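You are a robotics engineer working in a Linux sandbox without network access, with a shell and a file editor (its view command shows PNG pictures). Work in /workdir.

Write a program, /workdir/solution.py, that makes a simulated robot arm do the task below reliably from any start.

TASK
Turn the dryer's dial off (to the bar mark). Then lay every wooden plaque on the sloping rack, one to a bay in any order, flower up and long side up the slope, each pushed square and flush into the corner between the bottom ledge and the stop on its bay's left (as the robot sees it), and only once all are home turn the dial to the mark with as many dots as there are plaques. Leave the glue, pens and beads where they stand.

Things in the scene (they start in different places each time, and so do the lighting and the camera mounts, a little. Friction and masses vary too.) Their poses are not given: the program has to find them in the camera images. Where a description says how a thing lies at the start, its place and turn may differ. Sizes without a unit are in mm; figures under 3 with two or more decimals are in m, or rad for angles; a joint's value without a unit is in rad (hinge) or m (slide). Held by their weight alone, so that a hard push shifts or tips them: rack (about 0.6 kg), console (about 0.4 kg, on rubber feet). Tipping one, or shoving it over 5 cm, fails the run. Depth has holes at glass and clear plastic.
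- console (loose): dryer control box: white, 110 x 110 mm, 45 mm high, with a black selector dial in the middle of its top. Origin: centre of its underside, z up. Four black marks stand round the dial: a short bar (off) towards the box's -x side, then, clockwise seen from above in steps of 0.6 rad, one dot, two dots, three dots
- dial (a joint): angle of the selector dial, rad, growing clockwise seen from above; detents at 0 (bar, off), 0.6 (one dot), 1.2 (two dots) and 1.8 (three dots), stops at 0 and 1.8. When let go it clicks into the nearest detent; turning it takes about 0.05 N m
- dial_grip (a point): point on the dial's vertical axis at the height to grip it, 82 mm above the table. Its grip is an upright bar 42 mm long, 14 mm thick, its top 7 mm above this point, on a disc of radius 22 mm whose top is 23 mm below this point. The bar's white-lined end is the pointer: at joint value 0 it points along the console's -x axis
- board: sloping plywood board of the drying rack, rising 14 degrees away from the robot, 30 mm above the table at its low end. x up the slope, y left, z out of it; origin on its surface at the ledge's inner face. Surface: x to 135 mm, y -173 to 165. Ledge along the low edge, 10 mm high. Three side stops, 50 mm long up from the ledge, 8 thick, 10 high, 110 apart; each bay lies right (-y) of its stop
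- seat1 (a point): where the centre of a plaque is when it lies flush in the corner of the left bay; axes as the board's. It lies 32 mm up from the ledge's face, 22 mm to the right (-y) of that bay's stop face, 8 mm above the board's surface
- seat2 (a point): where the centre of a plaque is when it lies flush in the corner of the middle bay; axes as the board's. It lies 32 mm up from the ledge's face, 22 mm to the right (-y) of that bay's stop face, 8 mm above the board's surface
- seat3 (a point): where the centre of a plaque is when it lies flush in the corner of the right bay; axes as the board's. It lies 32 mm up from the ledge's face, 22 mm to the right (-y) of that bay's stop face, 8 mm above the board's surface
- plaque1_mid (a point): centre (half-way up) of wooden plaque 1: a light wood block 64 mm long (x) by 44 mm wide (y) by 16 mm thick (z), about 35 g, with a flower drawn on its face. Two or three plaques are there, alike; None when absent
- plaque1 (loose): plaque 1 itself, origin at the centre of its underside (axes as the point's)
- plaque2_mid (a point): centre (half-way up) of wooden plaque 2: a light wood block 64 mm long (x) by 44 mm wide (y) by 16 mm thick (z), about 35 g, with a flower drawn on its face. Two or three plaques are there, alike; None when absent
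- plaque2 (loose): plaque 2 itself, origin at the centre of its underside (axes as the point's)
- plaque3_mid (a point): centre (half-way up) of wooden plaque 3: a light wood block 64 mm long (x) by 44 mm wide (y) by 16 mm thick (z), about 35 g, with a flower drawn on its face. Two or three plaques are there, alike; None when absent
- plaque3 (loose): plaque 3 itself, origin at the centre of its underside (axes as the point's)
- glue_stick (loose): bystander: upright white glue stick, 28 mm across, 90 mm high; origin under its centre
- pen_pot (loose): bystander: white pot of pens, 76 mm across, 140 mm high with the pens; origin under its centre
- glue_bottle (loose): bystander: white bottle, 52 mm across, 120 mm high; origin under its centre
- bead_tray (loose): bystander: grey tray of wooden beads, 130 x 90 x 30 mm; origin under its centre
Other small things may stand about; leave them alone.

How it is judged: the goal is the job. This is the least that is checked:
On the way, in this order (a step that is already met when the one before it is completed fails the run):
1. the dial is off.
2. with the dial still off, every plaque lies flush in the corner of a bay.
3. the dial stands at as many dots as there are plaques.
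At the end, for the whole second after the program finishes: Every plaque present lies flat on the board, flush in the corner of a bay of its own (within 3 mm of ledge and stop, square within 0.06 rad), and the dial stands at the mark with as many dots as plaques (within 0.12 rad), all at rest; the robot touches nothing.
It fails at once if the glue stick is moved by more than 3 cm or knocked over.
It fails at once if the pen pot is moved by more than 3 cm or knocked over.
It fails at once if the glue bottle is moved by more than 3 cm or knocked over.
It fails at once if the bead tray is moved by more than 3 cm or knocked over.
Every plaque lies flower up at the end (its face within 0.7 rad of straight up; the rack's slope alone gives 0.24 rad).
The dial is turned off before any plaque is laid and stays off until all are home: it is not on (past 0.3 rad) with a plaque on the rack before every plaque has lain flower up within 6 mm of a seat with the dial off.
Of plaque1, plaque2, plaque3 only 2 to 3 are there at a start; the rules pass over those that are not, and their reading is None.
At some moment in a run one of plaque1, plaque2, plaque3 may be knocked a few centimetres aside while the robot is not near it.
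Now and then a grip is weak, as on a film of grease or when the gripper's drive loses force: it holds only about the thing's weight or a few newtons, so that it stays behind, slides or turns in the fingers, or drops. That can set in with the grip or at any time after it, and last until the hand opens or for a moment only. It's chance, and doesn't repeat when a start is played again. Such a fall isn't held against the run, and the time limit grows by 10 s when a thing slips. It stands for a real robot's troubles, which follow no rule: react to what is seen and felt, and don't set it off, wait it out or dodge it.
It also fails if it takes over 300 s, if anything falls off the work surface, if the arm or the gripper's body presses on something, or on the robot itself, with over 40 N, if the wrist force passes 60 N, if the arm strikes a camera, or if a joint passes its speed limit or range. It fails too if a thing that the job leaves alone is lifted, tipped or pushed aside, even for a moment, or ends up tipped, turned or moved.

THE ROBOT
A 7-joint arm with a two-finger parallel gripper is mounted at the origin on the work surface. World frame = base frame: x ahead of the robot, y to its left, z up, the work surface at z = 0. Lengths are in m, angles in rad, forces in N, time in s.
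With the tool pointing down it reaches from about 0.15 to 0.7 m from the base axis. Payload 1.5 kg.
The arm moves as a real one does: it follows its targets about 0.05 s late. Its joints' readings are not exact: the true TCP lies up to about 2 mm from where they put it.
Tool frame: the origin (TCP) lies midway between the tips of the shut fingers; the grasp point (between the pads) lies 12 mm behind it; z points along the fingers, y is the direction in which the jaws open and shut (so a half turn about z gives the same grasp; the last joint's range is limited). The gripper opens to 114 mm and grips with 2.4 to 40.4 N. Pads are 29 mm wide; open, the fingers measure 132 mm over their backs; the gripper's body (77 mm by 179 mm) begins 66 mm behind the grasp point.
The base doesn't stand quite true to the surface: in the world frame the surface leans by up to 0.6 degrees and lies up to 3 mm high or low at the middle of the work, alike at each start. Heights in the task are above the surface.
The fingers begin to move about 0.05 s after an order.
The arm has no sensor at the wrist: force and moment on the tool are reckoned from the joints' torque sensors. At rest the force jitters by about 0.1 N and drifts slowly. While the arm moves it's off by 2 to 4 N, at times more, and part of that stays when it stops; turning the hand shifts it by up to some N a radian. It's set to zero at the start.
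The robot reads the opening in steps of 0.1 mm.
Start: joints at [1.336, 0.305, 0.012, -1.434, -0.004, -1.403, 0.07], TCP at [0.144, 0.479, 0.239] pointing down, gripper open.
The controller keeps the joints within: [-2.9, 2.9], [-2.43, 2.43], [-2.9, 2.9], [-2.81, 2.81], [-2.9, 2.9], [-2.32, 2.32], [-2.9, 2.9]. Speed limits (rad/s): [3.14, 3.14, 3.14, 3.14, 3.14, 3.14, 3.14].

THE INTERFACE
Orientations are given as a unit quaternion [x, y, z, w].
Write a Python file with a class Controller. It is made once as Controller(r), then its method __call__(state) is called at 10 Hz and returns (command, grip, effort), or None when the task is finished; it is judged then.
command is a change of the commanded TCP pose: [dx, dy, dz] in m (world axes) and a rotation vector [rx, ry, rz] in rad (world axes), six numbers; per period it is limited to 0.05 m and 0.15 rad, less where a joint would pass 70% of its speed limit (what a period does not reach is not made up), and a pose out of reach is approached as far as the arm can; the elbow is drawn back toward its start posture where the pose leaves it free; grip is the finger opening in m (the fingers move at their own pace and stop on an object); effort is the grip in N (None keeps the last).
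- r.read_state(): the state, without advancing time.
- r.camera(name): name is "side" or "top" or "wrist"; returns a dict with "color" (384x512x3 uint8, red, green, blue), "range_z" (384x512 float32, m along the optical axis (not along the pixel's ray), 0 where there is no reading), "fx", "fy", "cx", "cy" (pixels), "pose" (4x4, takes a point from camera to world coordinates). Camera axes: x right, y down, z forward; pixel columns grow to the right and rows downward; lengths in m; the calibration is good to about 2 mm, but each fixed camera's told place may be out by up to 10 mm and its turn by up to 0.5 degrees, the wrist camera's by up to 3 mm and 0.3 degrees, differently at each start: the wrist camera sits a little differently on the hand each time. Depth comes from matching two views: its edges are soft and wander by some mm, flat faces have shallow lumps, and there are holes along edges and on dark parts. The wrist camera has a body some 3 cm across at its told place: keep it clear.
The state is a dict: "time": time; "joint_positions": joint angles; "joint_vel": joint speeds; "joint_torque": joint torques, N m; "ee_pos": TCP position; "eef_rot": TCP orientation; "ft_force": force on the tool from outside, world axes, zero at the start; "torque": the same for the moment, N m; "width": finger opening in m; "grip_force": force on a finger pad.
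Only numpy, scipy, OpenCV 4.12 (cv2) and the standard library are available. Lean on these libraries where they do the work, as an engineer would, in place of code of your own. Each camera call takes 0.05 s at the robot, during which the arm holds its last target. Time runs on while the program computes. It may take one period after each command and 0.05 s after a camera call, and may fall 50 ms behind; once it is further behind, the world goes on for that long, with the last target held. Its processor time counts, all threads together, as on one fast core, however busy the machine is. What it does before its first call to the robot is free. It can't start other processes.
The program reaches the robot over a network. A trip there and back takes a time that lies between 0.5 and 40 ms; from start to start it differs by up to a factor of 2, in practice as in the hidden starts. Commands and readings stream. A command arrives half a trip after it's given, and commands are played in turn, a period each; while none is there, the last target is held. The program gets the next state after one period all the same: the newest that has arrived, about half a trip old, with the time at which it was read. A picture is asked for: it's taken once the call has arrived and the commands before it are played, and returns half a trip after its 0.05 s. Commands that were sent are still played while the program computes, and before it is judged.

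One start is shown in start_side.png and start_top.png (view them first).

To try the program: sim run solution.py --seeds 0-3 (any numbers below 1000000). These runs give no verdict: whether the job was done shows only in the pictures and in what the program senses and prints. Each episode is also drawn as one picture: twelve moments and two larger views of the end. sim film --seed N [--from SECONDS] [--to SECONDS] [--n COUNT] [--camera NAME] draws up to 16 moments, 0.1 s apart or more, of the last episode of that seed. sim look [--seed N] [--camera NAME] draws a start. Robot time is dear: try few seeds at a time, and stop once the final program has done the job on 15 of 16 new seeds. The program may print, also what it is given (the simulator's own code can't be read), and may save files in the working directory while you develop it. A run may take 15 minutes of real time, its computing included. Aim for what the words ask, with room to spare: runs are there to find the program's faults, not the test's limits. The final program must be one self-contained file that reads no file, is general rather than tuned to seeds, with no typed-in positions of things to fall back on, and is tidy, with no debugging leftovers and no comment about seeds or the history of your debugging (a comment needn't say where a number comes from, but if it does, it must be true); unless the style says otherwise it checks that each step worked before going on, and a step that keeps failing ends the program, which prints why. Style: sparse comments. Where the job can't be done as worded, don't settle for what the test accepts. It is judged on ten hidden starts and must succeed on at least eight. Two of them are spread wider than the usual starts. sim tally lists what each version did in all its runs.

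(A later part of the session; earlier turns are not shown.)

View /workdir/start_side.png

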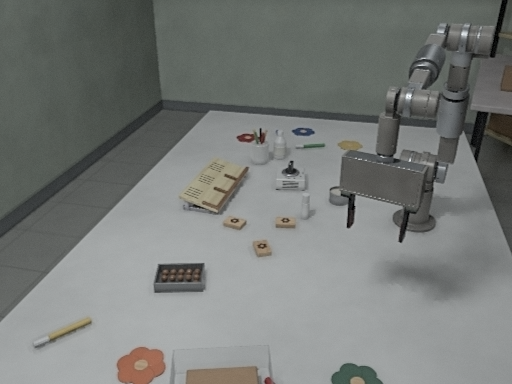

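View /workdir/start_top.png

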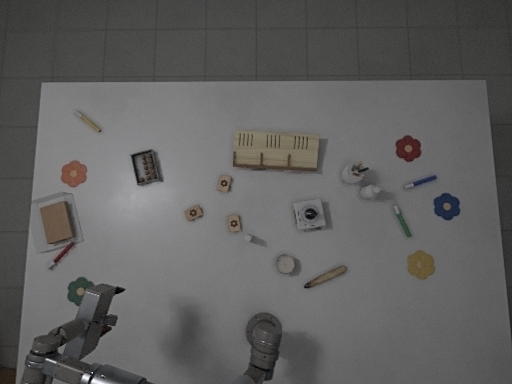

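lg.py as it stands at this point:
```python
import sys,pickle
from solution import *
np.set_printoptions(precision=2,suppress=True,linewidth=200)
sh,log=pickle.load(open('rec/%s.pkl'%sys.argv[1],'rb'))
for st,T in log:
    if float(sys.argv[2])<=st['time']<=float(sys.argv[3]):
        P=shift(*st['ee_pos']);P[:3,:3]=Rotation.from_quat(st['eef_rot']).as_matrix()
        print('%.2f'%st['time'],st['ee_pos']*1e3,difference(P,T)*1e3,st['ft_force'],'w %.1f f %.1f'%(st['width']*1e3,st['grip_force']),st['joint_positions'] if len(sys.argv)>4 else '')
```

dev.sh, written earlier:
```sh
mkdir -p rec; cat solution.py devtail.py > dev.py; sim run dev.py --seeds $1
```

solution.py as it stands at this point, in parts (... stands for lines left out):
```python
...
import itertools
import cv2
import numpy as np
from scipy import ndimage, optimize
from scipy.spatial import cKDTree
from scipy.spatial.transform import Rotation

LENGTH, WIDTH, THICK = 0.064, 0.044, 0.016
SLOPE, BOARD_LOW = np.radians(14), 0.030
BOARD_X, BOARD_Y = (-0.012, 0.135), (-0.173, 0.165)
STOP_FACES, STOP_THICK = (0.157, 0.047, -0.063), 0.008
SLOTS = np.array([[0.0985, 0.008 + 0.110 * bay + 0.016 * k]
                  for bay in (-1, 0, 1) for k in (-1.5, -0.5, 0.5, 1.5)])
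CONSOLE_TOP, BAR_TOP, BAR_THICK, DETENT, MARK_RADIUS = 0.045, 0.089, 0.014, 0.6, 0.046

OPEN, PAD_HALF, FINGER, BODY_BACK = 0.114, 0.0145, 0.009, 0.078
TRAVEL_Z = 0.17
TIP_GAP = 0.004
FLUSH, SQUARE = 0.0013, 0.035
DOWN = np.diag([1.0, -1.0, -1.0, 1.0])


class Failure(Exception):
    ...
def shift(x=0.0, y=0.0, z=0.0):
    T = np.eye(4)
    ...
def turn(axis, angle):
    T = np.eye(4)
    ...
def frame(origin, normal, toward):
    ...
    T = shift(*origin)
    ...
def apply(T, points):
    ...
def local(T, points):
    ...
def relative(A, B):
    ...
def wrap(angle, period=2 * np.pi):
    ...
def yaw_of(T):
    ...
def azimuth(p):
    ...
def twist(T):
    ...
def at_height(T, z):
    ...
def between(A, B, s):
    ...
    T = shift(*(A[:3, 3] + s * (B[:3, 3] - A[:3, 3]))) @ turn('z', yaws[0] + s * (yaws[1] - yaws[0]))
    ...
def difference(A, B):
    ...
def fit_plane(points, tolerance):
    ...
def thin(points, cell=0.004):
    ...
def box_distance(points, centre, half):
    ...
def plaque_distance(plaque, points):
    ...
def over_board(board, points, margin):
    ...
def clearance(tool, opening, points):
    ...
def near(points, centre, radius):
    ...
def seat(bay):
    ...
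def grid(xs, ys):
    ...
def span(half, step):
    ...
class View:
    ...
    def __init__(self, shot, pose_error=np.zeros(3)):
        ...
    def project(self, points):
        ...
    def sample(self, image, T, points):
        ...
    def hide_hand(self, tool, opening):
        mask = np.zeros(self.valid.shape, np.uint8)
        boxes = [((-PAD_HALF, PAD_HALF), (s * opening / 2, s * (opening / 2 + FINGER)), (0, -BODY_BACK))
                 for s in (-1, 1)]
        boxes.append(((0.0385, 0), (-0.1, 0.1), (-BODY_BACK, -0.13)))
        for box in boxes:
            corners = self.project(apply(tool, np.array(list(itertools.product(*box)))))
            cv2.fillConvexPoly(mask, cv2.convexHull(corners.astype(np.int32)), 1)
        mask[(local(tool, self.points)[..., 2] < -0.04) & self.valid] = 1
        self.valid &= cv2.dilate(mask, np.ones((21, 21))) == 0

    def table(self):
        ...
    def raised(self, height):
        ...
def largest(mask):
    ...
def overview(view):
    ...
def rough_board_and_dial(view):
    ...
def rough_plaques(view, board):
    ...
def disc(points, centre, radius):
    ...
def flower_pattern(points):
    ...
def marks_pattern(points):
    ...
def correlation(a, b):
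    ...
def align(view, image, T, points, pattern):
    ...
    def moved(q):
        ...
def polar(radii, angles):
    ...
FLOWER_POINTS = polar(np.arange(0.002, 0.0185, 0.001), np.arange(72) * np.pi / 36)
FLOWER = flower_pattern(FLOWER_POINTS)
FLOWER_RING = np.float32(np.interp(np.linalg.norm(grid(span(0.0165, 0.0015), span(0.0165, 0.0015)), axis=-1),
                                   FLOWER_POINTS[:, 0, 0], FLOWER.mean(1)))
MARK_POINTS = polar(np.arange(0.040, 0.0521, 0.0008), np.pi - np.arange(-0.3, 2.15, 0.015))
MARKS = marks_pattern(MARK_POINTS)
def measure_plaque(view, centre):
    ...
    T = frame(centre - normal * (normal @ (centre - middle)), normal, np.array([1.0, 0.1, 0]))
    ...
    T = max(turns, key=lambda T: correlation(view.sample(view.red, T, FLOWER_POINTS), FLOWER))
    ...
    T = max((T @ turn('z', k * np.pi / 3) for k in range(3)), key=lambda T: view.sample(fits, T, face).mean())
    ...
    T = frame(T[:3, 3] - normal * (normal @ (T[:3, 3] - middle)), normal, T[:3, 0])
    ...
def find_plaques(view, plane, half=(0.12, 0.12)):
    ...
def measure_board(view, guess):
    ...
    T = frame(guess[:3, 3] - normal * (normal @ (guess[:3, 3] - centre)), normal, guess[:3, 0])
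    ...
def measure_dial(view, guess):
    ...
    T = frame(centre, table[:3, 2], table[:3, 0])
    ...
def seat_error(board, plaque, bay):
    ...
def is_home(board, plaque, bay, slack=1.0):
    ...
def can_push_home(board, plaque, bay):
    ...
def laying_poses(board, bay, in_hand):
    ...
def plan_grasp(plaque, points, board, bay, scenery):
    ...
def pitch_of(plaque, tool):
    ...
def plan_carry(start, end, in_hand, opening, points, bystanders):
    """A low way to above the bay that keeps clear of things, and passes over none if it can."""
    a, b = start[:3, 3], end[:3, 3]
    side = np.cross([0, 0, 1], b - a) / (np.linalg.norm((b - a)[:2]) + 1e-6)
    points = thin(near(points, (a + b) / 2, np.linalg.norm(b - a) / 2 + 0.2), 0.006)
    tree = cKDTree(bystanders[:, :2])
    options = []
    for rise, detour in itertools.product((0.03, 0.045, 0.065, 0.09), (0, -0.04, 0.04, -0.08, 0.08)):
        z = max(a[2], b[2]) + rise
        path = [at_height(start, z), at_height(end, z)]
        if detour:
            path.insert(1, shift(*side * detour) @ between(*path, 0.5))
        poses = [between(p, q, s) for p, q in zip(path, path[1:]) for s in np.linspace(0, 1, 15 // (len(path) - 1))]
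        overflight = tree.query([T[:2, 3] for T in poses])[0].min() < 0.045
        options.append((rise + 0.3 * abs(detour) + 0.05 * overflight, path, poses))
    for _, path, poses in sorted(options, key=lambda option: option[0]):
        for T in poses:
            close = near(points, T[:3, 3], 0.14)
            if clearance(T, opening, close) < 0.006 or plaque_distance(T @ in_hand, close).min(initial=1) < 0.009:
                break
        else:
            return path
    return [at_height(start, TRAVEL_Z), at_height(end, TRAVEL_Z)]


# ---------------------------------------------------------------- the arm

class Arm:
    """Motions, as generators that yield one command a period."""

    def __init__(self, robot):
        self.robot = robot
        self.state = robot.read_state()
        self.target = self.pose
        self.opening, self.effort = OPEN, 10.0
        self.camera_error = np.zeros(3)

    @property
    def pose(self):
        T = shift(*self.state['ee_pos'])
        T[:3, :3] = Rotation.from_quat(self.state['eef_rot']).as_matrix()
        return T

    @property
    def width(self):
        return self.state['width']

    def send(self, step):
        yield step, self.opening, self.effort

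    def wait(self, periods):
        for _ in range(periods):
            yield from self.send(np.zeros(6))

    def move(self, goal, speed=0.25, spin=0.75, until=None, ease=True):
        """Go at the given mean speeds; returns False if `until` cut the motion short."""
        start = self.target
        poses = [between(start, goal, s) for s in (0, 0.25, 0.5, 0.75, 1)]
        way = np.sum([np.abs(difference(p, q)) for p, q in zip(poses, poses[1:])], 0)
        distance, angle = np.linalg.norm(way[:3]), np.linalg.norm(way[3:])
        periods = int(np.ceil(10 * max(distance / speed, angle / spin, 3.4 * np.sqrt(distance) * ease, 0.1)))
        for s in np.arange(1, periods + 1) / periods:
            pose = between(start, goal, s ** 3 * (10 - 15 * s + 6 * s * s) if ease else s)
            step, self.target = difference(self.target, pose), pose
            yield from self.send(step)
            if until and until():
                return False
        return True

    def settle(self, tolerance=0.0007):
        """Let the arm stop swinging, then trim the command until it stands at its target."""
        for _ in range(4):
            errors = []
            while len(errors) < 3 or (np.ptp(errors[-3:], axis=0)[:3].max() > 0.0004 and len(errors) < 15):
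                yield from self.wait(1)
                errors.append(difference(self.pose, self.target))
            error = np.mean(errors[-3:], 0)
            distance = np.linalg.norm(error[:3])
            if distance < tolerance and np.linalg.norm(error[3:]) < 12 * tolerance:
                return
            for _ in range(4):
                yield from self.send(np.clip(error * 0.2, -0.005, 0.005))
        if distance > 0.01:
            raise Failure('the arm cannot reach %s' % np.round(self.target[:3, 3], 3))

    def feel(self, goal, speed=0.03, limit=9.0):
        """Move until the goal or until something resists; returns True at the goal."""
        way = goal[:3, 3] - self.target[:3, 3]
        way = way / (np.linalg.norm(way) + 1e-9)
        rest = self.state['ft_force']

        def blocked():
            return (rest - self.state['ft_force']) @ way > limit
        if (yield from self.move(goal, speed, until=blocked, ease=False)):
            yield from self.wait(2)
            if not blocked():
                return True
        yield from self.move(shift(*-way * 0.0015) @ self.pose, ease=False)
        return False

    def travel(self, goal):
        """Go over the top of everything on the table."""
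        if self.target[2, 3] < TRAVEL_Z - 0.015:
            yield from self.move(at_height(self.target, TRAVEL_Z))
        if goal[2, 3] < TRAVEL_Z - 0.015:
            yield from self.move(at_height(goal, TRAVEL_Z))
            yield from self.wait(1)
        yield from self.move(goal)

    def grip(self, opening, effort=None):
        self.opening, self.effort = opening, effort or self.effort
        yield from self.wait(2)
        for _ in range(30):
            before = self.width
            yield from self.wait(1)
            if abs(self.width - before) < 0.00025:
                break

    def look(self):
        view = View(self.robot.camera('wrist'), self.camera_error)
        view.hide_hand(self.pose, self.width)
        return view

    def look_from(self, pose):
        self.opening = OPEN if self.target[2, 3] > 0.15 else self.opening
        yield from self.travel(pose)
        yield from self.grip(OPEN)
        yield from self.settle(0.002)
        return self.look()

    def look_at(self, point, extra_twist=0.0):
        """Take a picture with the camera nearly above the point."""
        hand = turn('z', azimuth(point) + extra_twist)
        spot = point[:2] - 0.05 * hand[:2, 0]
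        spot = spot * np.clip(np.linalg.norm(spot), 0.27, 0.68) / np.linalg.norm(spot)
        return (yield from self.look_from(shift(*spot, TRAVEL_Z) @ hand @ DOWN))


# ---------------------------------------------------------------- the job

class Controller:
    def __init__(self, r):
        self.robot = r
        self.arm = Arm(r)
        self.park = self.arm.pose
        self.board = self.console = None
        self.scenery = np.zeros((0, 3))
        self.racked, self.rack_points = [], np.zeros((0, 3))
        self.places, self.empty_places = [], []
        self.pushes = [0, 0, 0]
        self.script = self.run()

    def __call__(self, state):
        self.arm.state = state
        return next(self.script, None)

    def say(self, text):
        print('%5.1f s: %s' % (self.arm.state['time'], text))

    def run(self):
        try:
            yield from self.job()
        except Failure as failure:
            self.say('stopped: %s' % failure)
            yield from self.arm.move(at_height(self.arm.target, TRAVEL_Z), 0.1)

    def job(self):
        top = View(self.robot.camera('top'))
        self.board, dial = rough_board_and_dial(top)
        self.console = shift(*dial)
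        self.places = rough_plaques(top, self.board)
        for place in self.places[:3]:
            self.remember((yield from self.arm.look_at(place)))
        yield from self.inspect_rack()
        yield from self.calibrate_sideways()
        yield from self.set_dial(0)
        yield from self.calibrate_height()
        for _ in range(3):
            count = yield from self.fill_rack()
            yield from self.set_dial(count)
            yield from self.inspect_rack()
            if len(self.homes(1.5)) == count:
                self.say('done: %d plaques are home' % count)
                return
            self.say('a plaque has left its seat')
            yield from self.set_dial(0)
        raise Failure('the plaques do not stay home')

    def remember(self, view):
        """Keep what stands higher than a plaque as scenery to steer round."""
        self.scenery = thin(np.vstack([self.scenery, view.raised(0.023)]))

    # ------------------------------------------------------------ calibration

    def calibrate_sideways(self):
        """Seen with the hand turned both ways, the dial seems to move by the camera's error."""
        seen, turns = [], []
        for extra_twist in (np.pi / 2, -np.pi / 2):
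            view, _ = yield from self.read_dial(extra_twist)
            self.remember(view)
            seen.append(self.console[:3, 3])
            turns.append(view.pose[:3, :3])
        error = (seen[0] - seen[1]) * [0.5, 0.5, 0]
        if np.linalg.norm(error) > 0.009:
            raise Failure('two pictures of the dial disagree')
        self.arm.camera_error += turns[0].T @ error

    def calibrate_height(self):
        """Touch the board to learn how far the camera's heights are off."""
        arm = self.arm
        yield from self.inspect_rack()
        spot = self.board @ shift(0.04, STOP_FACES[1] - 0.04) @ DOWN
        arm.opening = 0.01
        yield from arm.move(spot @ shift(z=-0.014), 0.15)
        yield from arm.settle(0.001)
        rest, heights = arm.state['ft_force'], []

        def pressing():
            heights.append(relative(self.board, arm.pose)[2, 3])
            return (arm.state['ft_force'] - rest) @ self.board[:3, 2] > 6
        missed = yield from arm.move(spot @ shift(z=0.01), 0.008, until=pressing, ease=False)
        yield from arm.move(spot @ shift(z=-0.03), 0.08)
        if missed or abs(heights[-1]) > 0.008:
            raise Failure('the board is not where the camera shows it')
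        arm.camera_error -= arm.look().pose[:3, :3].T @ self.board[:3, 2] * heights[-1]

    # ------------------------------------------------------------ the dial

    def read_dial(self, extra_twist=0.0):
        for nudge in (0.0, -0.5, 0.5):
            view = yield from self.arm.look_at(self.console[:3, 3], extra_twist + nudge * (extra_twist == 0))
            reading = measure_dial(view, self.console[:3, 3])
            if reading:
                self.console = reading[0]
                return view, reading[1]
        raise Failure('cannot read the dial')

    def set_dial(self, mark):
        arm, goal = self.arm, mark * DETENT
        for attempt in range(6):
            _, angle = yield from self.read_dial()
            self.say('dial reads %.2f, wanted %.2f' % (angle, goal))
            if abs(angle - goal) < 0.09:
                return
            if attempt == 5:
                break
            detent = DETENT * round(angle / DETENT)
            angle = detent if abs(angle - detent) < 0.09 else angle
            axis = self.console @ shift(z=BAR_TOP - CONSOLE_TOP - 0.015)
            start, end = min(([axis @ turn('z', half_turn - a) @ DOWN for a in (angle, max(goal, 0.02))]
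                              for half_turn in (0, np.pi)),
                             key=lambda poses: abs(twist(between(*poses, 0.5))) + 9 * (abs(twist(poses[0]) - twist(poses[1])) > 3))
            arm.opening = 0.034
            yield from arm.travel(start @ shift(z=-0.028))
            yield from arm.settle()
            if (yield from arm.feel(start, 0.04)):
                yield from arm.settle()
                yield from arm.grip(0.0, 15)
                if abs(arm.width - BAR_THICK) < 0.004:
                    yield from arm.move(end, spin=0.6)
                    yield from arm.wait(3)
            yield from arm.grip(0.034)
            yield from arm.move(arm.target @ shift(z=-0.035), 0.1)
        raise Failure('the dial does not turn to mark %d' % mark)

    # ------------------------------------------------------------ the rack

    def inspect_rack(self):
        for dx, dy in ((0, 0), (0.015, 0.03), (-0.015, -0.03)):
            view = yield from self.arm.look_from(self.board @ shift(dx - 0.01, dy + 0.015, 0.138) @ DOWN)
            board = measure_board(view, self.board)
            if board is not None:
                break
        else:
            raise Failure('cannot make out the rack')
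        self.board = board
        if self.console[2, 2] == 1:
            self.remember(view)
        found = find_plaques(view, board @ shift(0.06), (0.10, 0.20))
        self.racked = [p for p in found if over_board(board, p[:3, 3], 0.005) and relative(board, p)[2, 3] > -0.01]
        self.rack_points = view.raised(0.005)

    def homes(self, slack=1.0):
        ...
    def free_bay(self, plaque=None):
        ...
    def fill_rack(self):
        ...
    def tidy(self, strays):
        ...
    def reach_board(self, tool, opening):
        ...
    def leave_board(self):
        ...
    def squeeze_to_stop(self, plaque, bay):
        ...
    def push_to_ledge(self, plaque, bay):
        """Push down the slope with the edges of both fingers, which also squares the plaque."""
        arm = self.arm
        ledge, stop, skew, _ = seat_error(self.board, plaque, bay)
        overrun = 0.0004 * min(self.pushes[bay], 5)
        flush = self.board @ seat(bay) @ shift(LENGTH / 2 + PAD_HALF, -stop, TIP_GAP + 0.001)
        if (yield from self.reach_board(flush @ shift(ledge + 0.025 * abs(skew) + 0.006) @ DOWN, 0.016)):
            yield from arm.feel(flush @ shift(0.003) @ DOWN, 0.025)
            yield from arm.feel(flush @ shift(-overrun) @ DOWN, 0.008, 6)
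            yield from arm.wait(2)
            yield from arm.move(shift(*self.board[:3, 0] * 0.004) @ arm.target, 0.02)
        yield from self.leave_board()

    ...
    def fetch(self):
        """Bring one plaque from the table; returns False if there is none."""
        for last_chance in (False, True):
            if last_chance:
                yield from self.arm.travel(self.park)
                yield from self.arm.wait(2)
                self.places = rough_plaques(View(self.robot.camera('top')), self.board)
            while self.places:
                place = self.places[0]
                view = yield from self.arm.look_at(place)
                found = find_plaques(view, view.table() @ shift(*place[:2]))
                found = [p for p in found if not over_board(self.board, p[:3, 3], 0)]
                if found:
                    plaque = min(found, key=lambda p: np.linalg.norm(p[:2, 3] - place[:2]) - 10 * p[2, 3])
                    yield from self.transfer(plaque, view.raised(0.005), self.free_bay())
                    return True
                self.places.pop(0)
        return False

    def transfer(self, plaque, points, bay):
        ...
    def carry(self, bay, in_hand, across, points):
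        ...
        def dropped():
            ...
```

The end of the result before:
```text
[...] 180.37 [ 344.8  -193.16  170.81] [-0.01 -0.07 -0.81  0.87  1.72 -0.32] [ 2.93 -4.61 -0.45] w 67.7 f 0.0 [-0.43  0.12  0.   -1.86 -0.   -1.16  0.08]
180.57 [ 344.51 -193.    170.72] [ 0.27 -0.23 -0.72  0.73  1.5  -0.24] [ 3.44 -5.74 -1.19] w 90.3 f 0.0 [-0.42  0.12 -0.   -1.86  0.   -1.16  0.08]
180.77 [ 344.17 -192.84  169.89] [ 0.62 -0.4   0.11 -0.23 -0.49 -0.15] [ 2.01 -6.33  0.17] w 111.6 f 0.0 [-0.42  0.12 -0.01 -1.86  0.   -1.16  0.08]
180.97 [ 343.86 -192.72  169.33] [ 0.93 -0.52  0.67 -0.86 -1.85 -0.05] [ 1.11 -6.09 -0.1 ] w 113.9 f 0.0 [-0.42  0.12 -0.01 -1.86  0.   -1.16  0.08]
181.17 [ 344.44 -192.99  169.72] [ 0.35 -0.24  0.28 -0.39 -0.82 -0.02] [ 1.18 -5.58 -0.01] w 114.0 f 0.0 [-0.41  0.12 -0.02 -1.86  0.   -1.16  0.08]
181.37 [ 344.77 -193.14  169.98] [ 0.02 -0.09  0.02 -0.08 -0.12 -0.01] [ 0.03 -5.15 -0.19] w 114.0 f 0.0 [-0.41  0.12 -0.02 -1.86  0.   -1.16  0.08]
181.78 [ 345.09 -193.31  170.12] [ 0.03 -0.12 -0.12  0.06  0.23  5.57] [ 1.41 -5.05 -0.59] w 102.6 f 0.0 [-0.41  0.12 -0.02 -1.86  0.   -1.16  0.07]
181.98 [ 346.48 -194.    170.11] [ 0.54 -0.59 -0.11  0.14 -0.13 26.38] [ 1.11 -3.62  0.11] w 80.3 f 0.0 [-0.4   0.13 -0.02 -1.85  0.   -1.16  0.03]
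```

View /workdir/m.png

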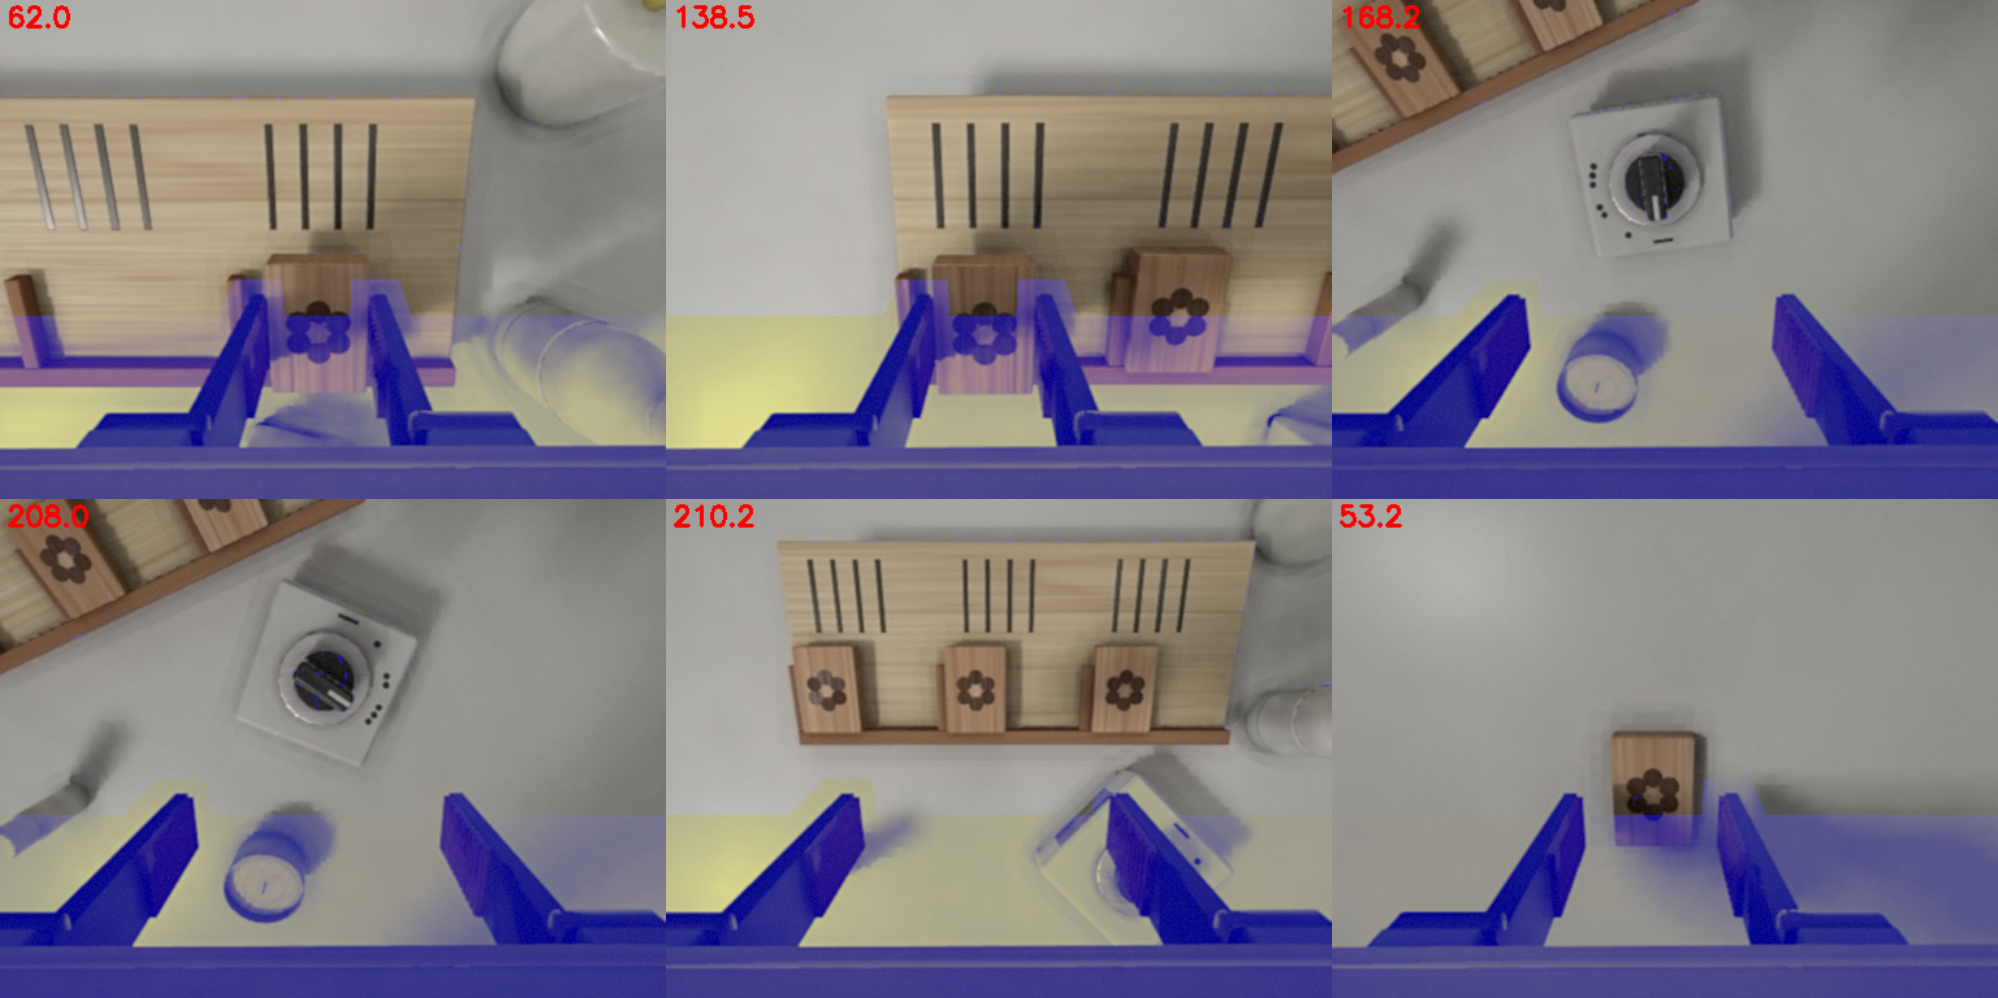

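```bash
cd /workdir; cat > t2.py <<'E'
import pickle,solution as S
from solution import *
np.set_printoptions(precision=1,suppress=True,linewidth=200)
sh,log=pickle.load(open('rec/001.pkl','rb'))
def tool(st):
    T=shift(*st['ee_pos']);T[:3,:3]=Rotation.from_quat(st['eef_rot']).as_matrix();return T
n,c,st,e,b=sh[-1];v=View(c,e);p=local(tool(st),v.points)*1e3
for r in range(340,384,6):print(r,np.median(p[r,200:300][v.valid[r,200:300]],0))
for r in range(230,345,10):
    m=v.valid[r]&(p[r,:,2]<10);m[256:]=0
    if m.any():print(r,p[r][m].min(0),p[r][m].max(0))
for Rr in(.046,.0455,.045):
  S.MARK_RADIUS=Rr;S.MARKS=marks_pattern(MARK_POINTS)
  out=[]
  for n,c,st,e,b in sh:
    if n=='wrist' and np.linalg.norm(st['ee_pos'][:2]-[.39,-.218])<.06 and st['ee_pos'][2]>.165:
        r=measure_dial(View(c,e),np.array([.39,-.218,0]));out.append((round(float(r[1]),3),round(float(yaw_of(r[0])),2),r[0][:2,3]*1e3))
  print(Rr,out)
E
python3 t2.py; python3 lg.py 001 80 85.5
```

```text
340 [-172.1   -7.5  108.8]
346 [ 21.7   5.2 -98.3]
352 [  22.1    5.5 -100.7]
358 [  21.9    5.3 -102.4]
364 [  22.     5.2 -104.3]
370 [  21.8    5.4 -105.9]
376 [  22.     5.2 -107.7]
382 [  22.     5.3 -109.3]
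230 [  8.9 -67.6  -8.5] [ 15.2 -58.9   5.5]
240 [  4.3 -68.9 -20.9] [ 15.1 -55.4   1. ]
250 [ -2.6 -67.8 -31.5] [ 14.9 -56.    1.4]
260 [ -9.2 -70.  -42.1] [ 15.5 -55.1   0.9]
270 [-14.8 -73.3 -49.6] [ 15.  -55.1  -1.5]
280 [-15.5 -89.  -58.1] [ 15.6 -55.3 -11.1]
290 [-16.6 -89.6 -64. ] [ 15.1 -56.  -19.2]
300 [-22.1 -90.  -69.8] [ 14.9 -55.6 -20.7]
310 [-34.9 -70.1 -76.2] [ 15.6 -55.5 -12.9]
320 [-52.5 -80.6 -86.4] [ 20.1 -58.1  -0.7]
330 [-18.9 -69.5 -90.5] [ 20.  -57.6 -47. ]
340 [-22.4 -66.2 -94.2] [ 19.8 -57.3 -49.6]
0.046 [(1.19, -0.38, array([ 391.5, -219.2])), (1.175, -0.38, array([ 392.5, -217.2])), (1.19, -0.38, array([ 391.8, -218.2])), (0.04, -0.38, array([ 388.3, -217.7])), (0.035, -0.38, array([ 388.4, -217.7])), (0.035, -2.12, array([ 388.7, -219.3])), (0.03, 2.44, array([ 388.7, -219.6])), (1.765, 2.24, array([ 388.7, -220.2]))]
0.0455 [(1.2, -0.39, array([ 391.3, -218.7])), (1.185, -0.39, array([ 392.3, -216.7])), (1.195, -0.39, array([ 391.6, -217.7])), (0.01, -0.38, array([ 388.2, -217.2])), (0.005, -0.38, array([ 388.2, -217.2])), (0.005, -2.12, array([ 389.2, -219.2])), (0.0, 2.43, array([ 388.7, -220.1])), (1.79, 2.23, array([ 388.6, -220.7]))]
0.045 [(1.205, -0.39, array([ 391.1, -218.2])), (1.195, -0.39, array([ 392.1, -216.2])), (1.205, -0.39, array([ 391.4, -217.2])), (-0.03, -0.39, array([ 388. , -216.7])), (-0.03, -0.39, array([ 388. , -216.7])), (-0.025, -2.13, array([ 389.7, -219. ])), (-0.035, 2.43, array([ 388.7, -220.7])), (1.82, 2.23, array([ 388.5, -221.2]))]
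80.08 [ 583.16 -226.91   75.38] [-0.74 -1.06 -0.26  0.43  0.84 -2.38] [ 3.06 -3.99  0.4 ] w 16.0 f 0.0 
80.18 [ 583.66 -225.59   75.34] [-1.23 -2.37 -0.21  0.34  0.63 -4.72] [ 2.81 -3.23 -0.63] w 16.0 f 0.0 
80.28 [ 583.61 -225.79   75.3 ] [-1.19 -2.18 -0.18  0.12  0.57 -4.17] [ 1.4  -3.38  1.2 ] w 16.0 f 0.0 
80.38 [ 583.22 -226.88   75.29] [-0.8  -1.09 -0.17  0.31  0.46 -2.2 ] [ 3.57 -2.47  0.03] w 16.0 f 0.0 
80.48 [ 583.06 -227.45   75.26] [-0.63 -0.52 -0.14  0.23  0.48 -1.08] [ 3.88 -3.05  1.22] w 16.0 f 0.0 
80.58 [ 582.95 -227.82   75.25] [-0.53 -0.15 -0.13  0.17  0.46 -0.37] [ 3.12 -2.65  0.59] w 16.0 f 0.0 
80.68 [ 582.92 -228.01   75.24] [-0.5   0.04 -0.12  0.13  0.46 -0.  ] [ 2.77 -2.96 -0.02] w 16.0 f 0.0 
80.78 [ 582.95 -228.09   75.23] [-0.52  0.12 -0.11  0.11  0.49  0.15] [ 2.84 -2.52 -0.15] w 16.0 f 0.0 
80.88 [ 583.41 -228.23   75.19] [-0.33  0.22 -2.74  0.58  1.63  0.18] [ 2.02 -2.69  1.05] w 16.0 f 0.0 
80.98 [ 584.72 -228.43   73.37] [-0.98  0.38 -3.59  1.28  3.68  0.16] [ 2.41 -3.41  1.72] w 16.0 f 0.0 
81.08 [ 585.13 -228.32   70.27] [-0.74  0.22 -3.16  1.    2.99  0.07] [ 1.73 -3.94  0.73] w 16.0 f 0.0 
81.18 [ 585.39 -228.21   66.97] [-0.35  0.06 -2.53  0.61  1.89  0.06] [ 1.27 -2.87  1.08] w 16.0 f 0.0 
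81.28 [ 585.79 -228.15   63.85] [-0.09 -0.05 -2.09  0.35  1.15  0.04] [ 2.88 -2.09  2.39] w 16.0 f 0.0 
81.38 [ 586.29 -228.13   60.91] [ 0.06 -0.11 -1.82  0.2   0.71  0.03] [ 3.12 -1.92  0.42] w 16.0 f 0.0 
81.48 [ 586.87 -228.15   58.1 ] [ 0.13 -0.14 -1.67  0.12  0.48  0.03] [ 2.36 -2.93  1.98] w 16.0 f 0.0 
81.58 [ 587.47 -228.18   55.35] [ 0.18 -0.15 -1.6   0.08  0.36  0.03] [ 2.72 -2.55  1.75] w 16.0 f 0.0 
81.68 [ 587.51 -227.97   53.5 ] [ 0.15 -0.36  0.25 -0.5  -0.7  -0.03] [ 1.19 -3.19  0.75] w 16.0 f 0.0 
81.78 [ 587.64 -228.16   53.56] [ 0.01 -0.17  0.19 -0.11 -0.25  0.04] [ 1.5  -2.85  1.36] w 16.0 f 0.0 
81.88 [ 587.69 -228.19   53.58] [-0.04 -0.14  0.17 -0.07 -0.16  0.07] [ 2.04 -2.63  1.53] w 16.0 f 0.0 
81.98 [ 587.76 -228.21   53.59] [-0.11 -0.12  0.16 -0.03 -0.03  0.06] [ 1.83 -3.59  2.  ] w 16.0 f 0.0 
82.08 [ 587.8  -228.22   53.59] [-0.15 -0.11  0.16 -0.02  0.    0.04] [ 2.03 -4.44  1.45] w 16.0 f 0.0 
82.18 [ 587.06 -228.08   52.71] [-1.26 -0.03  0.58 -0.27 -0.62  0.35] [ 2.42 -3.97  2.23] w 16.0 f 0.0 
82.28 [ 584.34 -227.69   50.24] [-0.39 -0.19  2.6  -1.28 -4.45  0.38] [ 2.96 -4.09  0.37] w 16.0 f 0.0 
82.38 [ 582.45 -227.35   49.64] [-0.34 -0.32  2.74 -1.47 -4.63 -0.03] [ 3.15 -3.26  0.28] w 16.0 f 0.0 
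82.48 [ 581.6  -227.27   50.33] [ 0.51 -0.39  2.05 -1.14 -3.37 -0.03] [ 1.96 -4.21  1.92] w 16.0 f 0.0 
82.58 [ 581.87 -227.45   51.25] [ 0.24 -0.22  1.14 -0.52 -1.74  0.08] [ 3.32 -4.55  0.97] w 16.0 f 0.0 
82.68 [ 581.81 -227.58   51.87] [-0.43  0.    0.34  0.04 -0.53  0.09] [ 2.25 -3.39  0.99] w 16.0 f 0.0 
82.78 [ 581.08 -227.49   52.03] [-0.44 -0.   -0.    0.06 -0.14  0.19] [ 3.24 -4.25  0.05] w 16.0 f 0.0 
82.88 [ 580.75 -227.45   52.14] [-0.84  0.05 -0.3   0.64  1.15 -0.8 ] [ 3.62 -4.06  0.64] w 16.0 f 0.3 
82.98 [ 580.56 -227.43   52.37] [-1.39  0.12 -0.71  1.04  2.58 -0.54] [ 4.39 -2.94  0.07] w 16.0 f 0.5 
83.08 [ 579.58 -227.28   52.15] [-1.13  0.06 -0.67  0.26  1.96  1.67] [ 3.62 -4.05  0.91] w 16.0 f 0.5 
83.18 [ 579.03 -227.21   52.07] [-0.59 -0.02 -0.58  0.19  1.67  1.3 ] [ 4.07 -3.66  1.36] w 16.0 f 0.5 
83.28 [ 579.04 -227.19   52.06] [-0.6  -0.03 -0.58  0.25  1.72  0.89] [ 4.46 -3.63  1.5 ] w 16.0 f 0.5 
83.38 [ 579.04 -227.2    52.06] [-0.6  -0.03 -0.57  0.21  1.77  0.78] [ 4.17 -3.59  1.82] w 16.0 f 0.6 
83.48 [ 579.04 -227.19   52.05] [-0.6  -0.04 -0.57  0.16  1.81  0.73] [ 4.16 -3.43  2.06] w 16.0 f 0.6 
83.58 [ 579.04 -227.18   52.05] [ 0.21 -0.14 -0.37  0.22  1.74  0.54] [ 4.19 -3.3   2.13] w 16.0 f 0.7 
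83.68 [ 578.68 -227.02   52.18] [ 2.81 -0.57  0.06 -0.03 -0.74 -0.49] [ 4.07 -3.67  0.03] w 16.0 f 0.5 
83.78 [ 579.66 -227.09   53.53] [ 2.64 -0.6  -1.09 -0.42 -0.99 -0.01] [ 2.47 -3.53  0.05] w 16.0 f 0.0 
83.88 [ 580.72 -227.4    54.25] [ 1.33 -0.27 -0.78 -0.06 -0.05  0.2 ] [ 1.83 -2.42  0.7 ] w 16.0 f 0.0 
83.98 [ 580.15 -227.14   54.68] [ 0.65 -0.44  3.87 -1.29 -3.07 -0.03] [ 2.04 -3.23  0.65] w 16.0 f 0.0 
84.08 [ 578.08 -226.13   58.49] [ 0.66 -1.31  8.52 -3.4  -7.46 -0.81] [ 1.88 -2.94 -0.94] w 16.0 f 0.0 
84.18 [ 577.41 -226.07   68.25] [-0.75 -1.23  7.21 -2.23 -4.06 -1.47] [ 4.62 -4.37  0.56] w 16.0 f 0.0 
84.28 [ 576.67 -226.19   76.94] [-1.25 -1.02  3.59 -0.89 -0.65 -1.65] [ 2.08 -4.62  0.27] w 16.0 f 0.0 
84.38 [ 576.09 -226.24   81.05] [-0.92 -0.95  0.52 -0.42  0.79 -1.52] [ 2.07 -2.47  0.95] w 16.0 f 0.0 
84.48 [ 575.55 -226.2    81.62] [-0.38 -0.99  0.53 -0.82 -0.08 -1.24] [ 2.41 -2.3   1.44] w 16.0 f 0.0 
84.58 [ 574.93 -226.15   82.88] [ 0.24 -1.04  2.66 -1.39 -1.73 -0.98] [ 0.16 -3.72  0.16] w 16.0 f 0.0 
84.68 [ 574.87 -226.3    88.1 ] [ 0.3  -0.89  4.87 -1.32 -1.84 -0.73] [ 1.92 -3.99 -1.41] w 16.0 f 0.0 
84.78 [ 575.01 -226.59   97.67] [ 0.16 -0.6   6.6  -0.89 -1.21 -0.4 ] [ 1.32 -2.39  0.07] w 16.0 f 0.0 
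84.88 [ 575.16 -227.01  110.75] [ 0.01 -0.18  7.54 -0.21 -0.25  0.08] [ 2.98 -4.6  -0.4 ] w 16.0 f 0.0 
84.98 [ 575.17 -227.56  125.66] [0.   0.36 7.62 0.57 0.53 0.84] [ 2.33 -3.9   0.85] w 16.0 f 0.0 
85.08 [ 575.05 -228.26  140.64] [0.12 1.07 6.65 1.46 1.24 1.91] [ 3.87 -3.03 -0.55] w 16.0 f 0.0 
85.18 [ 574.91 -228.91  153.81] [0.26 1.72 4.79 2.29 1.79 2.8 ] [ 2.24 -1.07  0.04] w 16.0 f 0.0 
85.28 [ 575.11 -228.47  163.32] [0.06 1.28 2.71 1.83 2.02 2.21] [ 2.51 -3.1   0.18] w 16.0 f 0.0 
85.38 [ 575.31 -227.73  168.57] [-0.14  0.54  0.85  1.11  1.67  1.08] [ 2.41 -4.05  0.12] w 16.0 f 0.0 
85.48 [ 575.21 -227.39  170.15] [-0.04  0.2  -0.15  0.54  0.73  0.6 ] [ 3.03 -3.92 -1.41] w 16.0 f 0.0
```

```bash
cd /workdir; python3 - <<'E'
s=open('solution.py').read()
def rep(a,b):
    global s
    assert s.count(a)==1,a
    s=s.replace(a,b)
rep("0.0985, 0.008","0.0978, 0.008")
rep("0.6, 0.046","0.6, 0.0455")
rep("0.114, 0.0145,","0.114, 0.015,")
rep("boxes.append(((0.0385, 0), (-0.1, 0.1), (-BODY_BACK, -0.13)))","boxes.append(((0.022, 0), (-0.1, 0.1), (-0.095, -0.12)))")
rep("np.ones((21, 21))","np.ones((15, 15))")
rep("""        yield from self.inspect_rack()
        yield from self.calibrate_sideways()
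""","""        yield from self.calibrate_sideways()
""")
rep("""        yield from self.calibrate_height()
        for _""","""        yield from self.calibrate_height()
        self.fill_blind_spots(top, rough_board)
        for _""")
rep("""        self.board, dial = rough_board_and_dial(top)
        self.console = shift(*dial)
""","""        rough_board, dial = rough_board_and_dial(top)
        self.board, self.console = rough_board, shift(*dial)
""")
rep("""    # ------------------------------------------------------------ calibration
""","""    def fill_blind_spots(self, top, rough_board):
        \"\"\"Add what only the top camera has seen, moved by that camera's error at the rack.\"\"\"
        points = top.raised(0.04) + self.board[:3, 3] - rough_board[:3, 3]
        points = points[(points[:, 2] < 0.15) & (points[:, 0] > 0.2)]
        unseen = cKDTree(self.scenery[:, :2]).query(points[:, :2])[0] > 0.02
        self.scenery = np.vstack([self.scenery, points[unseen]])

    # ------------------------------------------------------------ calibration
""")
rep("""        if self.console[2, 2] == 1:
            self.remember(view)
""","""        self.remember(view)
""")
rep("""                view = yield from self.arm.look_at(place)
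""","""                view = yield from self.arm.look_at(place)
                self.remember(view)
""")
a=s.index("    def read_dial");b=s.index("    # ------------------------------------------------------------ the rack")
s=s[:a]+'''    def read_dial(self, extra_twist):
        for nudge in (0.0, -0.4, 0.4):
            view = yield from self.arm.look_at(self.console[:3, 3], extra_twist + nudge)
            reading = measure_dial(view, self.console[:3, 3])
            if reading:
                self.console = reading[0]
                return view, reading[1]
        raise Failure('cannot read the dial')

    def set_dial(self, mark):
        goal = mark * DETENT
        for tries_left in range(5, -1, -1):
            _, angle = yield from self.read_dial(np.clip(twist(self.arm.target), -np.pi / 2, np.pi / 2))
            self.say('dial reads %.2f, wanted %.2f' % (angle, goal))
            if abs(angle - goal) < 0.08:
                return
            if tries_left:
                yield from self.turn_dial(angle, np.clip(goal, 0.02, 3 * DETENT - 0.02))
        raise Failure('the dial does not turn to mark %d' % mark)

    def turn_dial(self, angle, goal):
        arm = self.arm
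        axis = self.console @ shift(z=BAR_TOP - CONSOLE_TOP - 0.015)
        middle = min((axis @ turn('z', half_turn - (angle + goal) / 2) for half_turn in (0, np.pi)),
                     key=lambda T: abs(twist(T)))
        start, end = (middle @ turn('z', sign * (goal - angle) / 2) @ DOWN for sign in (1, -1))
        arm.opening = 0.034
        yield from arm.travel(start @ shift(z=-0.026))
        yield from arm.settle(0.001)
        if (yield from arm.feel(start, 0.04)):
            yield from arm.settle()
            rest = arm.state['ft_force'][2]
            yield from arm.grip(0.0, 15)
            if abs(arm.width - BAR_THICK) < 0.004:
                # Leaning on the dial keeps the light console from turning with it.
                periods, sink = 6 + int(abs(goal - angle) / 0.07), 0.0
                for s in np.r_[np.zeros(5), np.linspace(0, 1, periods), np.ones(3)]:
                    lack = 8 - (arm.state['ft_force'][2] - rest)
                    sink = np.clip(sink + np.clip(4e-5 * lack, -0.0005, 0.0005), -0.002, 0.005)
                    yield from arm.step_to(shift(z=-sink) @ between(start, end, s * s * (3 - 2 * s)))
                yield from arm.move(end, 0.01)
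        yield from arm.grip(0.034)
        yield from arm.move(arm.target @ shift(z=-0.03))

'''+s[b:]
rep("""    def wait(self""","""    def step_to(self, pose):
        step, self.target = difference(self.target, pose), pose
        yield from self.send(step)

    def wait(self""")
rep("""            pose = between(start, goal, s ** 3 * (10 - 15 * s + 6 * s * s) if ease else s)
            step, self.target = difference(self.target, pose), pose
            yield from self.send(step)
""","""            yield from self.step_to(between(start, goal, s ** 3 * (10 - 15 * s + 6 * s * s) if ease else s))
""")
rep("""        self.opening = OPEN if self.target[2, 3] > 0.15 else self.opening
        yield from self.travel(pose)
        yield from self.grip(OPEN)
        yield from self.settle(0.002)
""","""        if self.target[2, 3] < 0.15:
            yield from self.move(at_height(self.target, min(pose[2, 3], TRAVEL_Z)))
        self.opening = OPEN
        if np.abs(difference(self.target, pose)).max() > 0.006:
            yield from self.travel(pose)
        if self.width < OPEN - 0.002:
            yield from self.grip(OPEN)
        yield from self.settle(0.003)
""")
rep("TRAVEL_Z - 0.015:\n            yield from self.move(at_height(self.target","0.15:\n            yield from self.move(at_height(self.target")
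rep("goal[2, 3] < TRAVEL_Z - 0.015","goal[2, 3] < 0.15")
rep("overrun = 0.0004 * min(self.pushes[bay], 5)","overrun = 0.0003 * min(self.pushes[bay], 6)")
open('solution.py','w').write(s)
E
cat >> devtail.py <<'E'
    def read_dial(s, t):
        r = yield from super().read_dial(t)
        print('      console', np.round(s.console[:3,3]*1e3,1), round(yaw_of(s.console),3)); return r
E
bash dev.sh 0-2
```

```text
seed 0: ran (171.94 s, 2.38 s of it while the program computed)
  peaks (forces smoothed over 0.04 s; joint_speed as a share of its limit): {'wrist_N': 12.4, 'joint_speed': 0.47}
  printed:
          console [ 391.4 -218.7   46.8] -0.388
          console [ 392.3 -216.7   46.7] -0.389
          console [ 391.8 -217.7   46.7] -0.389
     17.0 s: dial reads 1.19, wanted 0.00
          console [ 391.6 -217.7   46.5] -0.388
     29.5 s: dial reads 0.01, wanted 0.00
          rack [-6.   0.   4.1] -0.0114 []
          rack [ 1.7 -0.4 -2.9] 0.0004 []
     42.7 s: plaque at [0.367 0.456] goes to bay 3, held across 44 mm with 6.0 mm of room
     55.8 s: in hand 0 [0. 0. 4.]
          rack [0.1 0.1 0. ] -0.0006 [(2, 4.0, 15.9, 0.3)]
     61.4 s: bay 3: 4.0 mm from the ledge, 15.9 mm from the stop, skew 0.000
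     66.6 s: plaque and stop together measure 51.9 mm
          rack [-0.1  0.  -0.1] -0.0001 [(2, 2.5, -0.3, 4.8)]
     70.3 s: bay 3: 2.5 mm from the ledge, -0.3 mm from the stop, skew 0.005
          rack [-0.8  0.4  0.3] -0.0055 [(2, 0.4, -0.2, 0.1)]
     81.7 s: plaque at [0.641 0.214] goes to bay 2, held across 44 mm with 6.0 mm of room
     93.6 s: in hand 0 [0. 0. 4.]
          rack [ 0.1 -0.  -0. ] 0.0002 [(2, 0.2, -0.2, 2.0), (1, 2.8, 15.7, -1.8)]
     98.7 s: bay 2: 2.8 mm from the ledge, 15.7 mm from the stop, skew -0.002
    103.5 s: plaque and stop together measure 51.9 mm
          rack [-0.2  0.  -0. ] 0.0007 [(2, 0.3, -0.2, 2.0), (1, 2.0, 0.2, -1.3)]
    106.8 s: bay 2: 2.0 mm from the ledge, 0.2 mm from the stop, skew -0.001
          rack [-0.3  0.   0.1] 0.0003 [(1, -0.1, 0.2, -2.1), (2, 0.3, -0.3, 4.4)]
    117.3 s: plaque at [0.546 0.165] goes to bay 1, held across 44 mm with 6.0 mm of room
    127.1 s: in hand 0 [-0.  0.  4.]
          rack [0.1 0.  0. ] 0.0001 [(1, -0.1, 0.3, 3.0), (2, 0.1, -0.3, 4.6), (0, 3.4, 15.7, 12.7)]
    133.8 s: bay 1: 3.4 mm from the ledge, 15.7 mm from the stop, skew 0.013
    138.9 s: plaque and stop together measure 51.9 mm
          rack [-0.1  0.2  0. ] -0.0003 [(1, 0.0, 0.3, -1.6), (2, 0.3, -0.3, 2.4), (0, 1.9, 0.4, 0.8)]
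    143.3 s: bay 1: 1.9 mm from the ledge, 0.4 mm from the stop, skew 0.001
          rack [ 0.1 -0.   0. ] 0.0004 [(1, -0.1, 0.2, 0.0), (0, -0.2, 0.5, -2.8), (2, 0.1, -0.2, 4.6)]
          console [ 391.5 -217.7   44. ] -0.39
    155.1 s: dial reads 0.01, wanted 1.80
          console [ 391.7 -217.8   44.3] -0.389
    166.7 s: dial reads 1.81, wanted 1.80
          rack [ 0. -0.  0.] -0.0003 [(1, -0.2, 0.3, -2.6), (0, -0.3, 0.6, -3.5), (2, 0.1, -0.3, -0.1)]
    170.3 s: done: 3 plaques are home
    rec/003.pkl cam [ 0.1  1.8 -2. ]
seed 1: ran (132.96 s, 1.83 s of it while the program computed)
  peaks (forces smoothed over 0.04 s; joint_speed as a share of its limit): {'wrist_N': 14.02, 'joint_speed': 0.5}
  printed:
          console [ 350.1 -252.1   46.5] -0.133
          console [ 354.8 -253.8   46.5] -0.134
          console [ 352.5 -252.8   46.5] -0.133
     16.8 s: dial reads 1.19, wanted 0.00
          console [ 352.2 -252.9   46.4] -0.132
     28.6 s: dial reads 0.01, wanted 0.00
          rack [  7.  -13.4  13.2] -0.0049 []
          rack [ 0.7 -0.2 -2. ] 0.0007 []
     41.5 s: plaque at [0.49  0.143] goes to bay 2, held across 44 mm with 6.0 mm of room
     52.6 s: in hand 1 [-0.   0.3  3.3]
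          rack [-0.3  0.1  0.1] 0.0005 [(1, -0.1, 15.8, 1.8)]
     59.3 s: bay 2: -0.1 mm from the ledge, 15.8 mm from the stop, skew 0.002
     64.0 s: plaque and stop together measure 51.9 mm
          rack [-0.1  0.3 -0. ] -0.0015 [(1, 0.0, 0.2, -0.5)]
     70.2 s: plaque at [0.651 0.244] goes to bay 1, held across 44 mm with 6.0 mm of room
     82.7 s: in hand 0 [-0.  0.  4.]
          rack [-0.  -0.2 -0. ] 0.0016 [(1, 0.1, 0.1, -2.3), (0, 3.2, 15.8, -4.1)]
     88.8 s: bay 1: 3.2 mm from the ledge, 15.8 mm from the stop, skew -0.004
     93.9 s: plaque and stop together measure 51.9 mm
          rack [0.  0.3 0.1] -0.001 [(1, 0.0, 0.2, 5.8), (0, 1.9, 0.5, 2.8)]
     98.3 s: bay 1: 1.9 mm from the ledge, 0.5 mm from the stop, skew 0.003
          rack [ 0.1 -0.  -0.1] 0.0001 [(1, 0.0, 0.1, -0.5), (0, -0.1, 0.5, 3.6)]
          rack [0.  0.1 0.1] -0.0006 [(1, 0.1, 0.1, 7.3), (0, -0.2, 0.5, 1.2)]
          console [ 352.2 -252.8   44.3] -0.134
    117.7 s: dial reads 0.02, wanted 1.20
          console [ 352.1 -252.8   44.4] -0.134
    128.7 s: dial reads 1.22, wanted 1.20
          rack [-0.2 -0.2 -0.1] 0.0004 [(1, 0.2, 0.2, 6.5), (0, 0.0, 0.6, 1.2)]
    131.4 s: done: 2 plaques are home
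    rec/002.pkl cam [-2.4  1.2 -1.7]
seed 2: ran (182.63 s, 2.49 s of it while the program computed)
  peaks (forces smoothed over 0.04 s; joint_speed as a share of its limit): {'wrist_N': 13.45, 'joint_speed': 0.51}
  printed:
          console [ 317.1 -276.6   43.5] -0.308
          console [ 318.2 -273.1   43.5] -0.31
          console [ 317.6 -274.8   43.5] -0.309
     17.1 s: dial reads 0.62, wanted 0.00
          console [ 317.5 -274.8   43.3] -0.31
     28.0 s: dial reads -0.03, wanted 0.00
          rack [-12.1  -1.5  -0.7] -0.0183 []
          rack [ 1.1 -0.1  0.4] -0.0 []
     39.6 s: plaque at [0.466 0.104] goes to bay 3, held across 44 mm with 5.5 mm of room
     51.3 s: in hand 1 [ 8.2 -0.3  3.7]
          rack [ 0.1 -0.1  0.1] 0.0009 [(2, 2.1, 17.4, 4.8)]
     57.4 s: bay 3: 2.1 mm from the ledge, 17.4 mm from the stop, skew 0.005
     62.7 s: plaque and stop together measure 51.9 mm
          rack [-0.   0.  -0.1] -0.0009 [(2, 1.5, 0.1, 2.6)]
     66.4 s: bay 3: 1.5 mm from the ledge, 0.1 mm from the stop, skew 0.003
          rack [-0.6 -0.1  0.1] -0.0011 [(2, -0.6, 0.1, -0.9)]
     77.5 s: plaque at [0.522 0.224] goes to bay 2, held across 44 mm with 4.2 mm of room
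     88.4 s: in hand 0 [0. 0. 4.]
          rack [-0.   0.5  0. ] -0.0048 [(2, -0.1, 0.2, -0.4), (1, 4.4, 16.3, 8.1)]
     95.6 s: bay 2: 4.4 mm from the ledge, 16.3 mm from the stop, skew 0.008
    100.4 s: plaque and stop together measure 51.9 mm
          rack [-0.  -0.3 -0.1] 0.0032 [(2, -0.3, 0.0, -2.6), (1, 3.4, -0.3, -3.7)]
    103.7 s: bay 2: 3.4 mm from the ledge, -0.3 mm from the stop, skew -0.004
          rack [-0.1  0.2  0.1] -0.0024 [(2, -0.1, 0.1, 1.1), (1, -0.2, -0.3, 0.6)]
    114.5 s: plaque at [0.365 0.246] goes to bay 1, held across 44 mm with 6.0 mm of room
    121.5 s: lost the plaque
          rack [-0.1  0.2 -0.1] -0.001 [(2, 0.1, 0.3, 1.5), (1, -0.2, -0.0, 7.9)]
    128.5 s: plaque at [0.365 0.246] goes to bay 1, held across 44 mm with 6.0 mm of room
    138.6 s: in hand 0 [-0.  0.  4.]
          rack [ 0.3 -0.4  0.1] 0.0027 [(2, -0.4, 0.1, 0.4), (1, -0.4, -0.2, 1.2), (0, 4.9, 14.9, -4.7)]
    144.7 s: bay 1: 4.9 mm from the ledge, 14.9 mm from the stop, skew -0.005
    149.8 s: plaque and stop together measure 51.9 mm
          rack [0. 0. 0.] -0.0003 [(2, -0.4, 0.1, -0.7), (1, -0.5, -0.3, 0.1), (0, 3.7, -0.5, -1.9)]
    154.2 s: bay 1: 3.7 mm from the ledge, -0.5 mm from the stop, skew -0.002
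          rack [-0.  -0.  -0.1] 0.0001 [(2, -0.3, 0.1, 2.9), (1, -0.4, -0.2, 0.3), (0, -0.4, -0.5, -1.3)]
          console [ 317.4 -274.8   44. ] -0.309
    166.1 s: dial reads -0.02, wanted 1.80
          console [ 317.4 -274.5   44.1] -0.307
    177.7 s: dial reads 1.82, wanted 1.80
          rack [-0.1 -0.1  0.2] 0.0003 [(2, -0.2, 0.1, -2.6), (1, -0.3, -0.3, -0.8), (0, -0.2, -0.4, -3.1)]
    181.0 s: done: 3 plaques are home
    rec/004.pkl cam [0.7 1.4 1.2]
seed 0 drawn, picture: /workdir/pics/film_8_0.png
seed 1 drawn, picture: /workdir/pics/film_8_1.png
seed 2 drawn, picture: /workdir/pics/film_8_2.png
3 run
```

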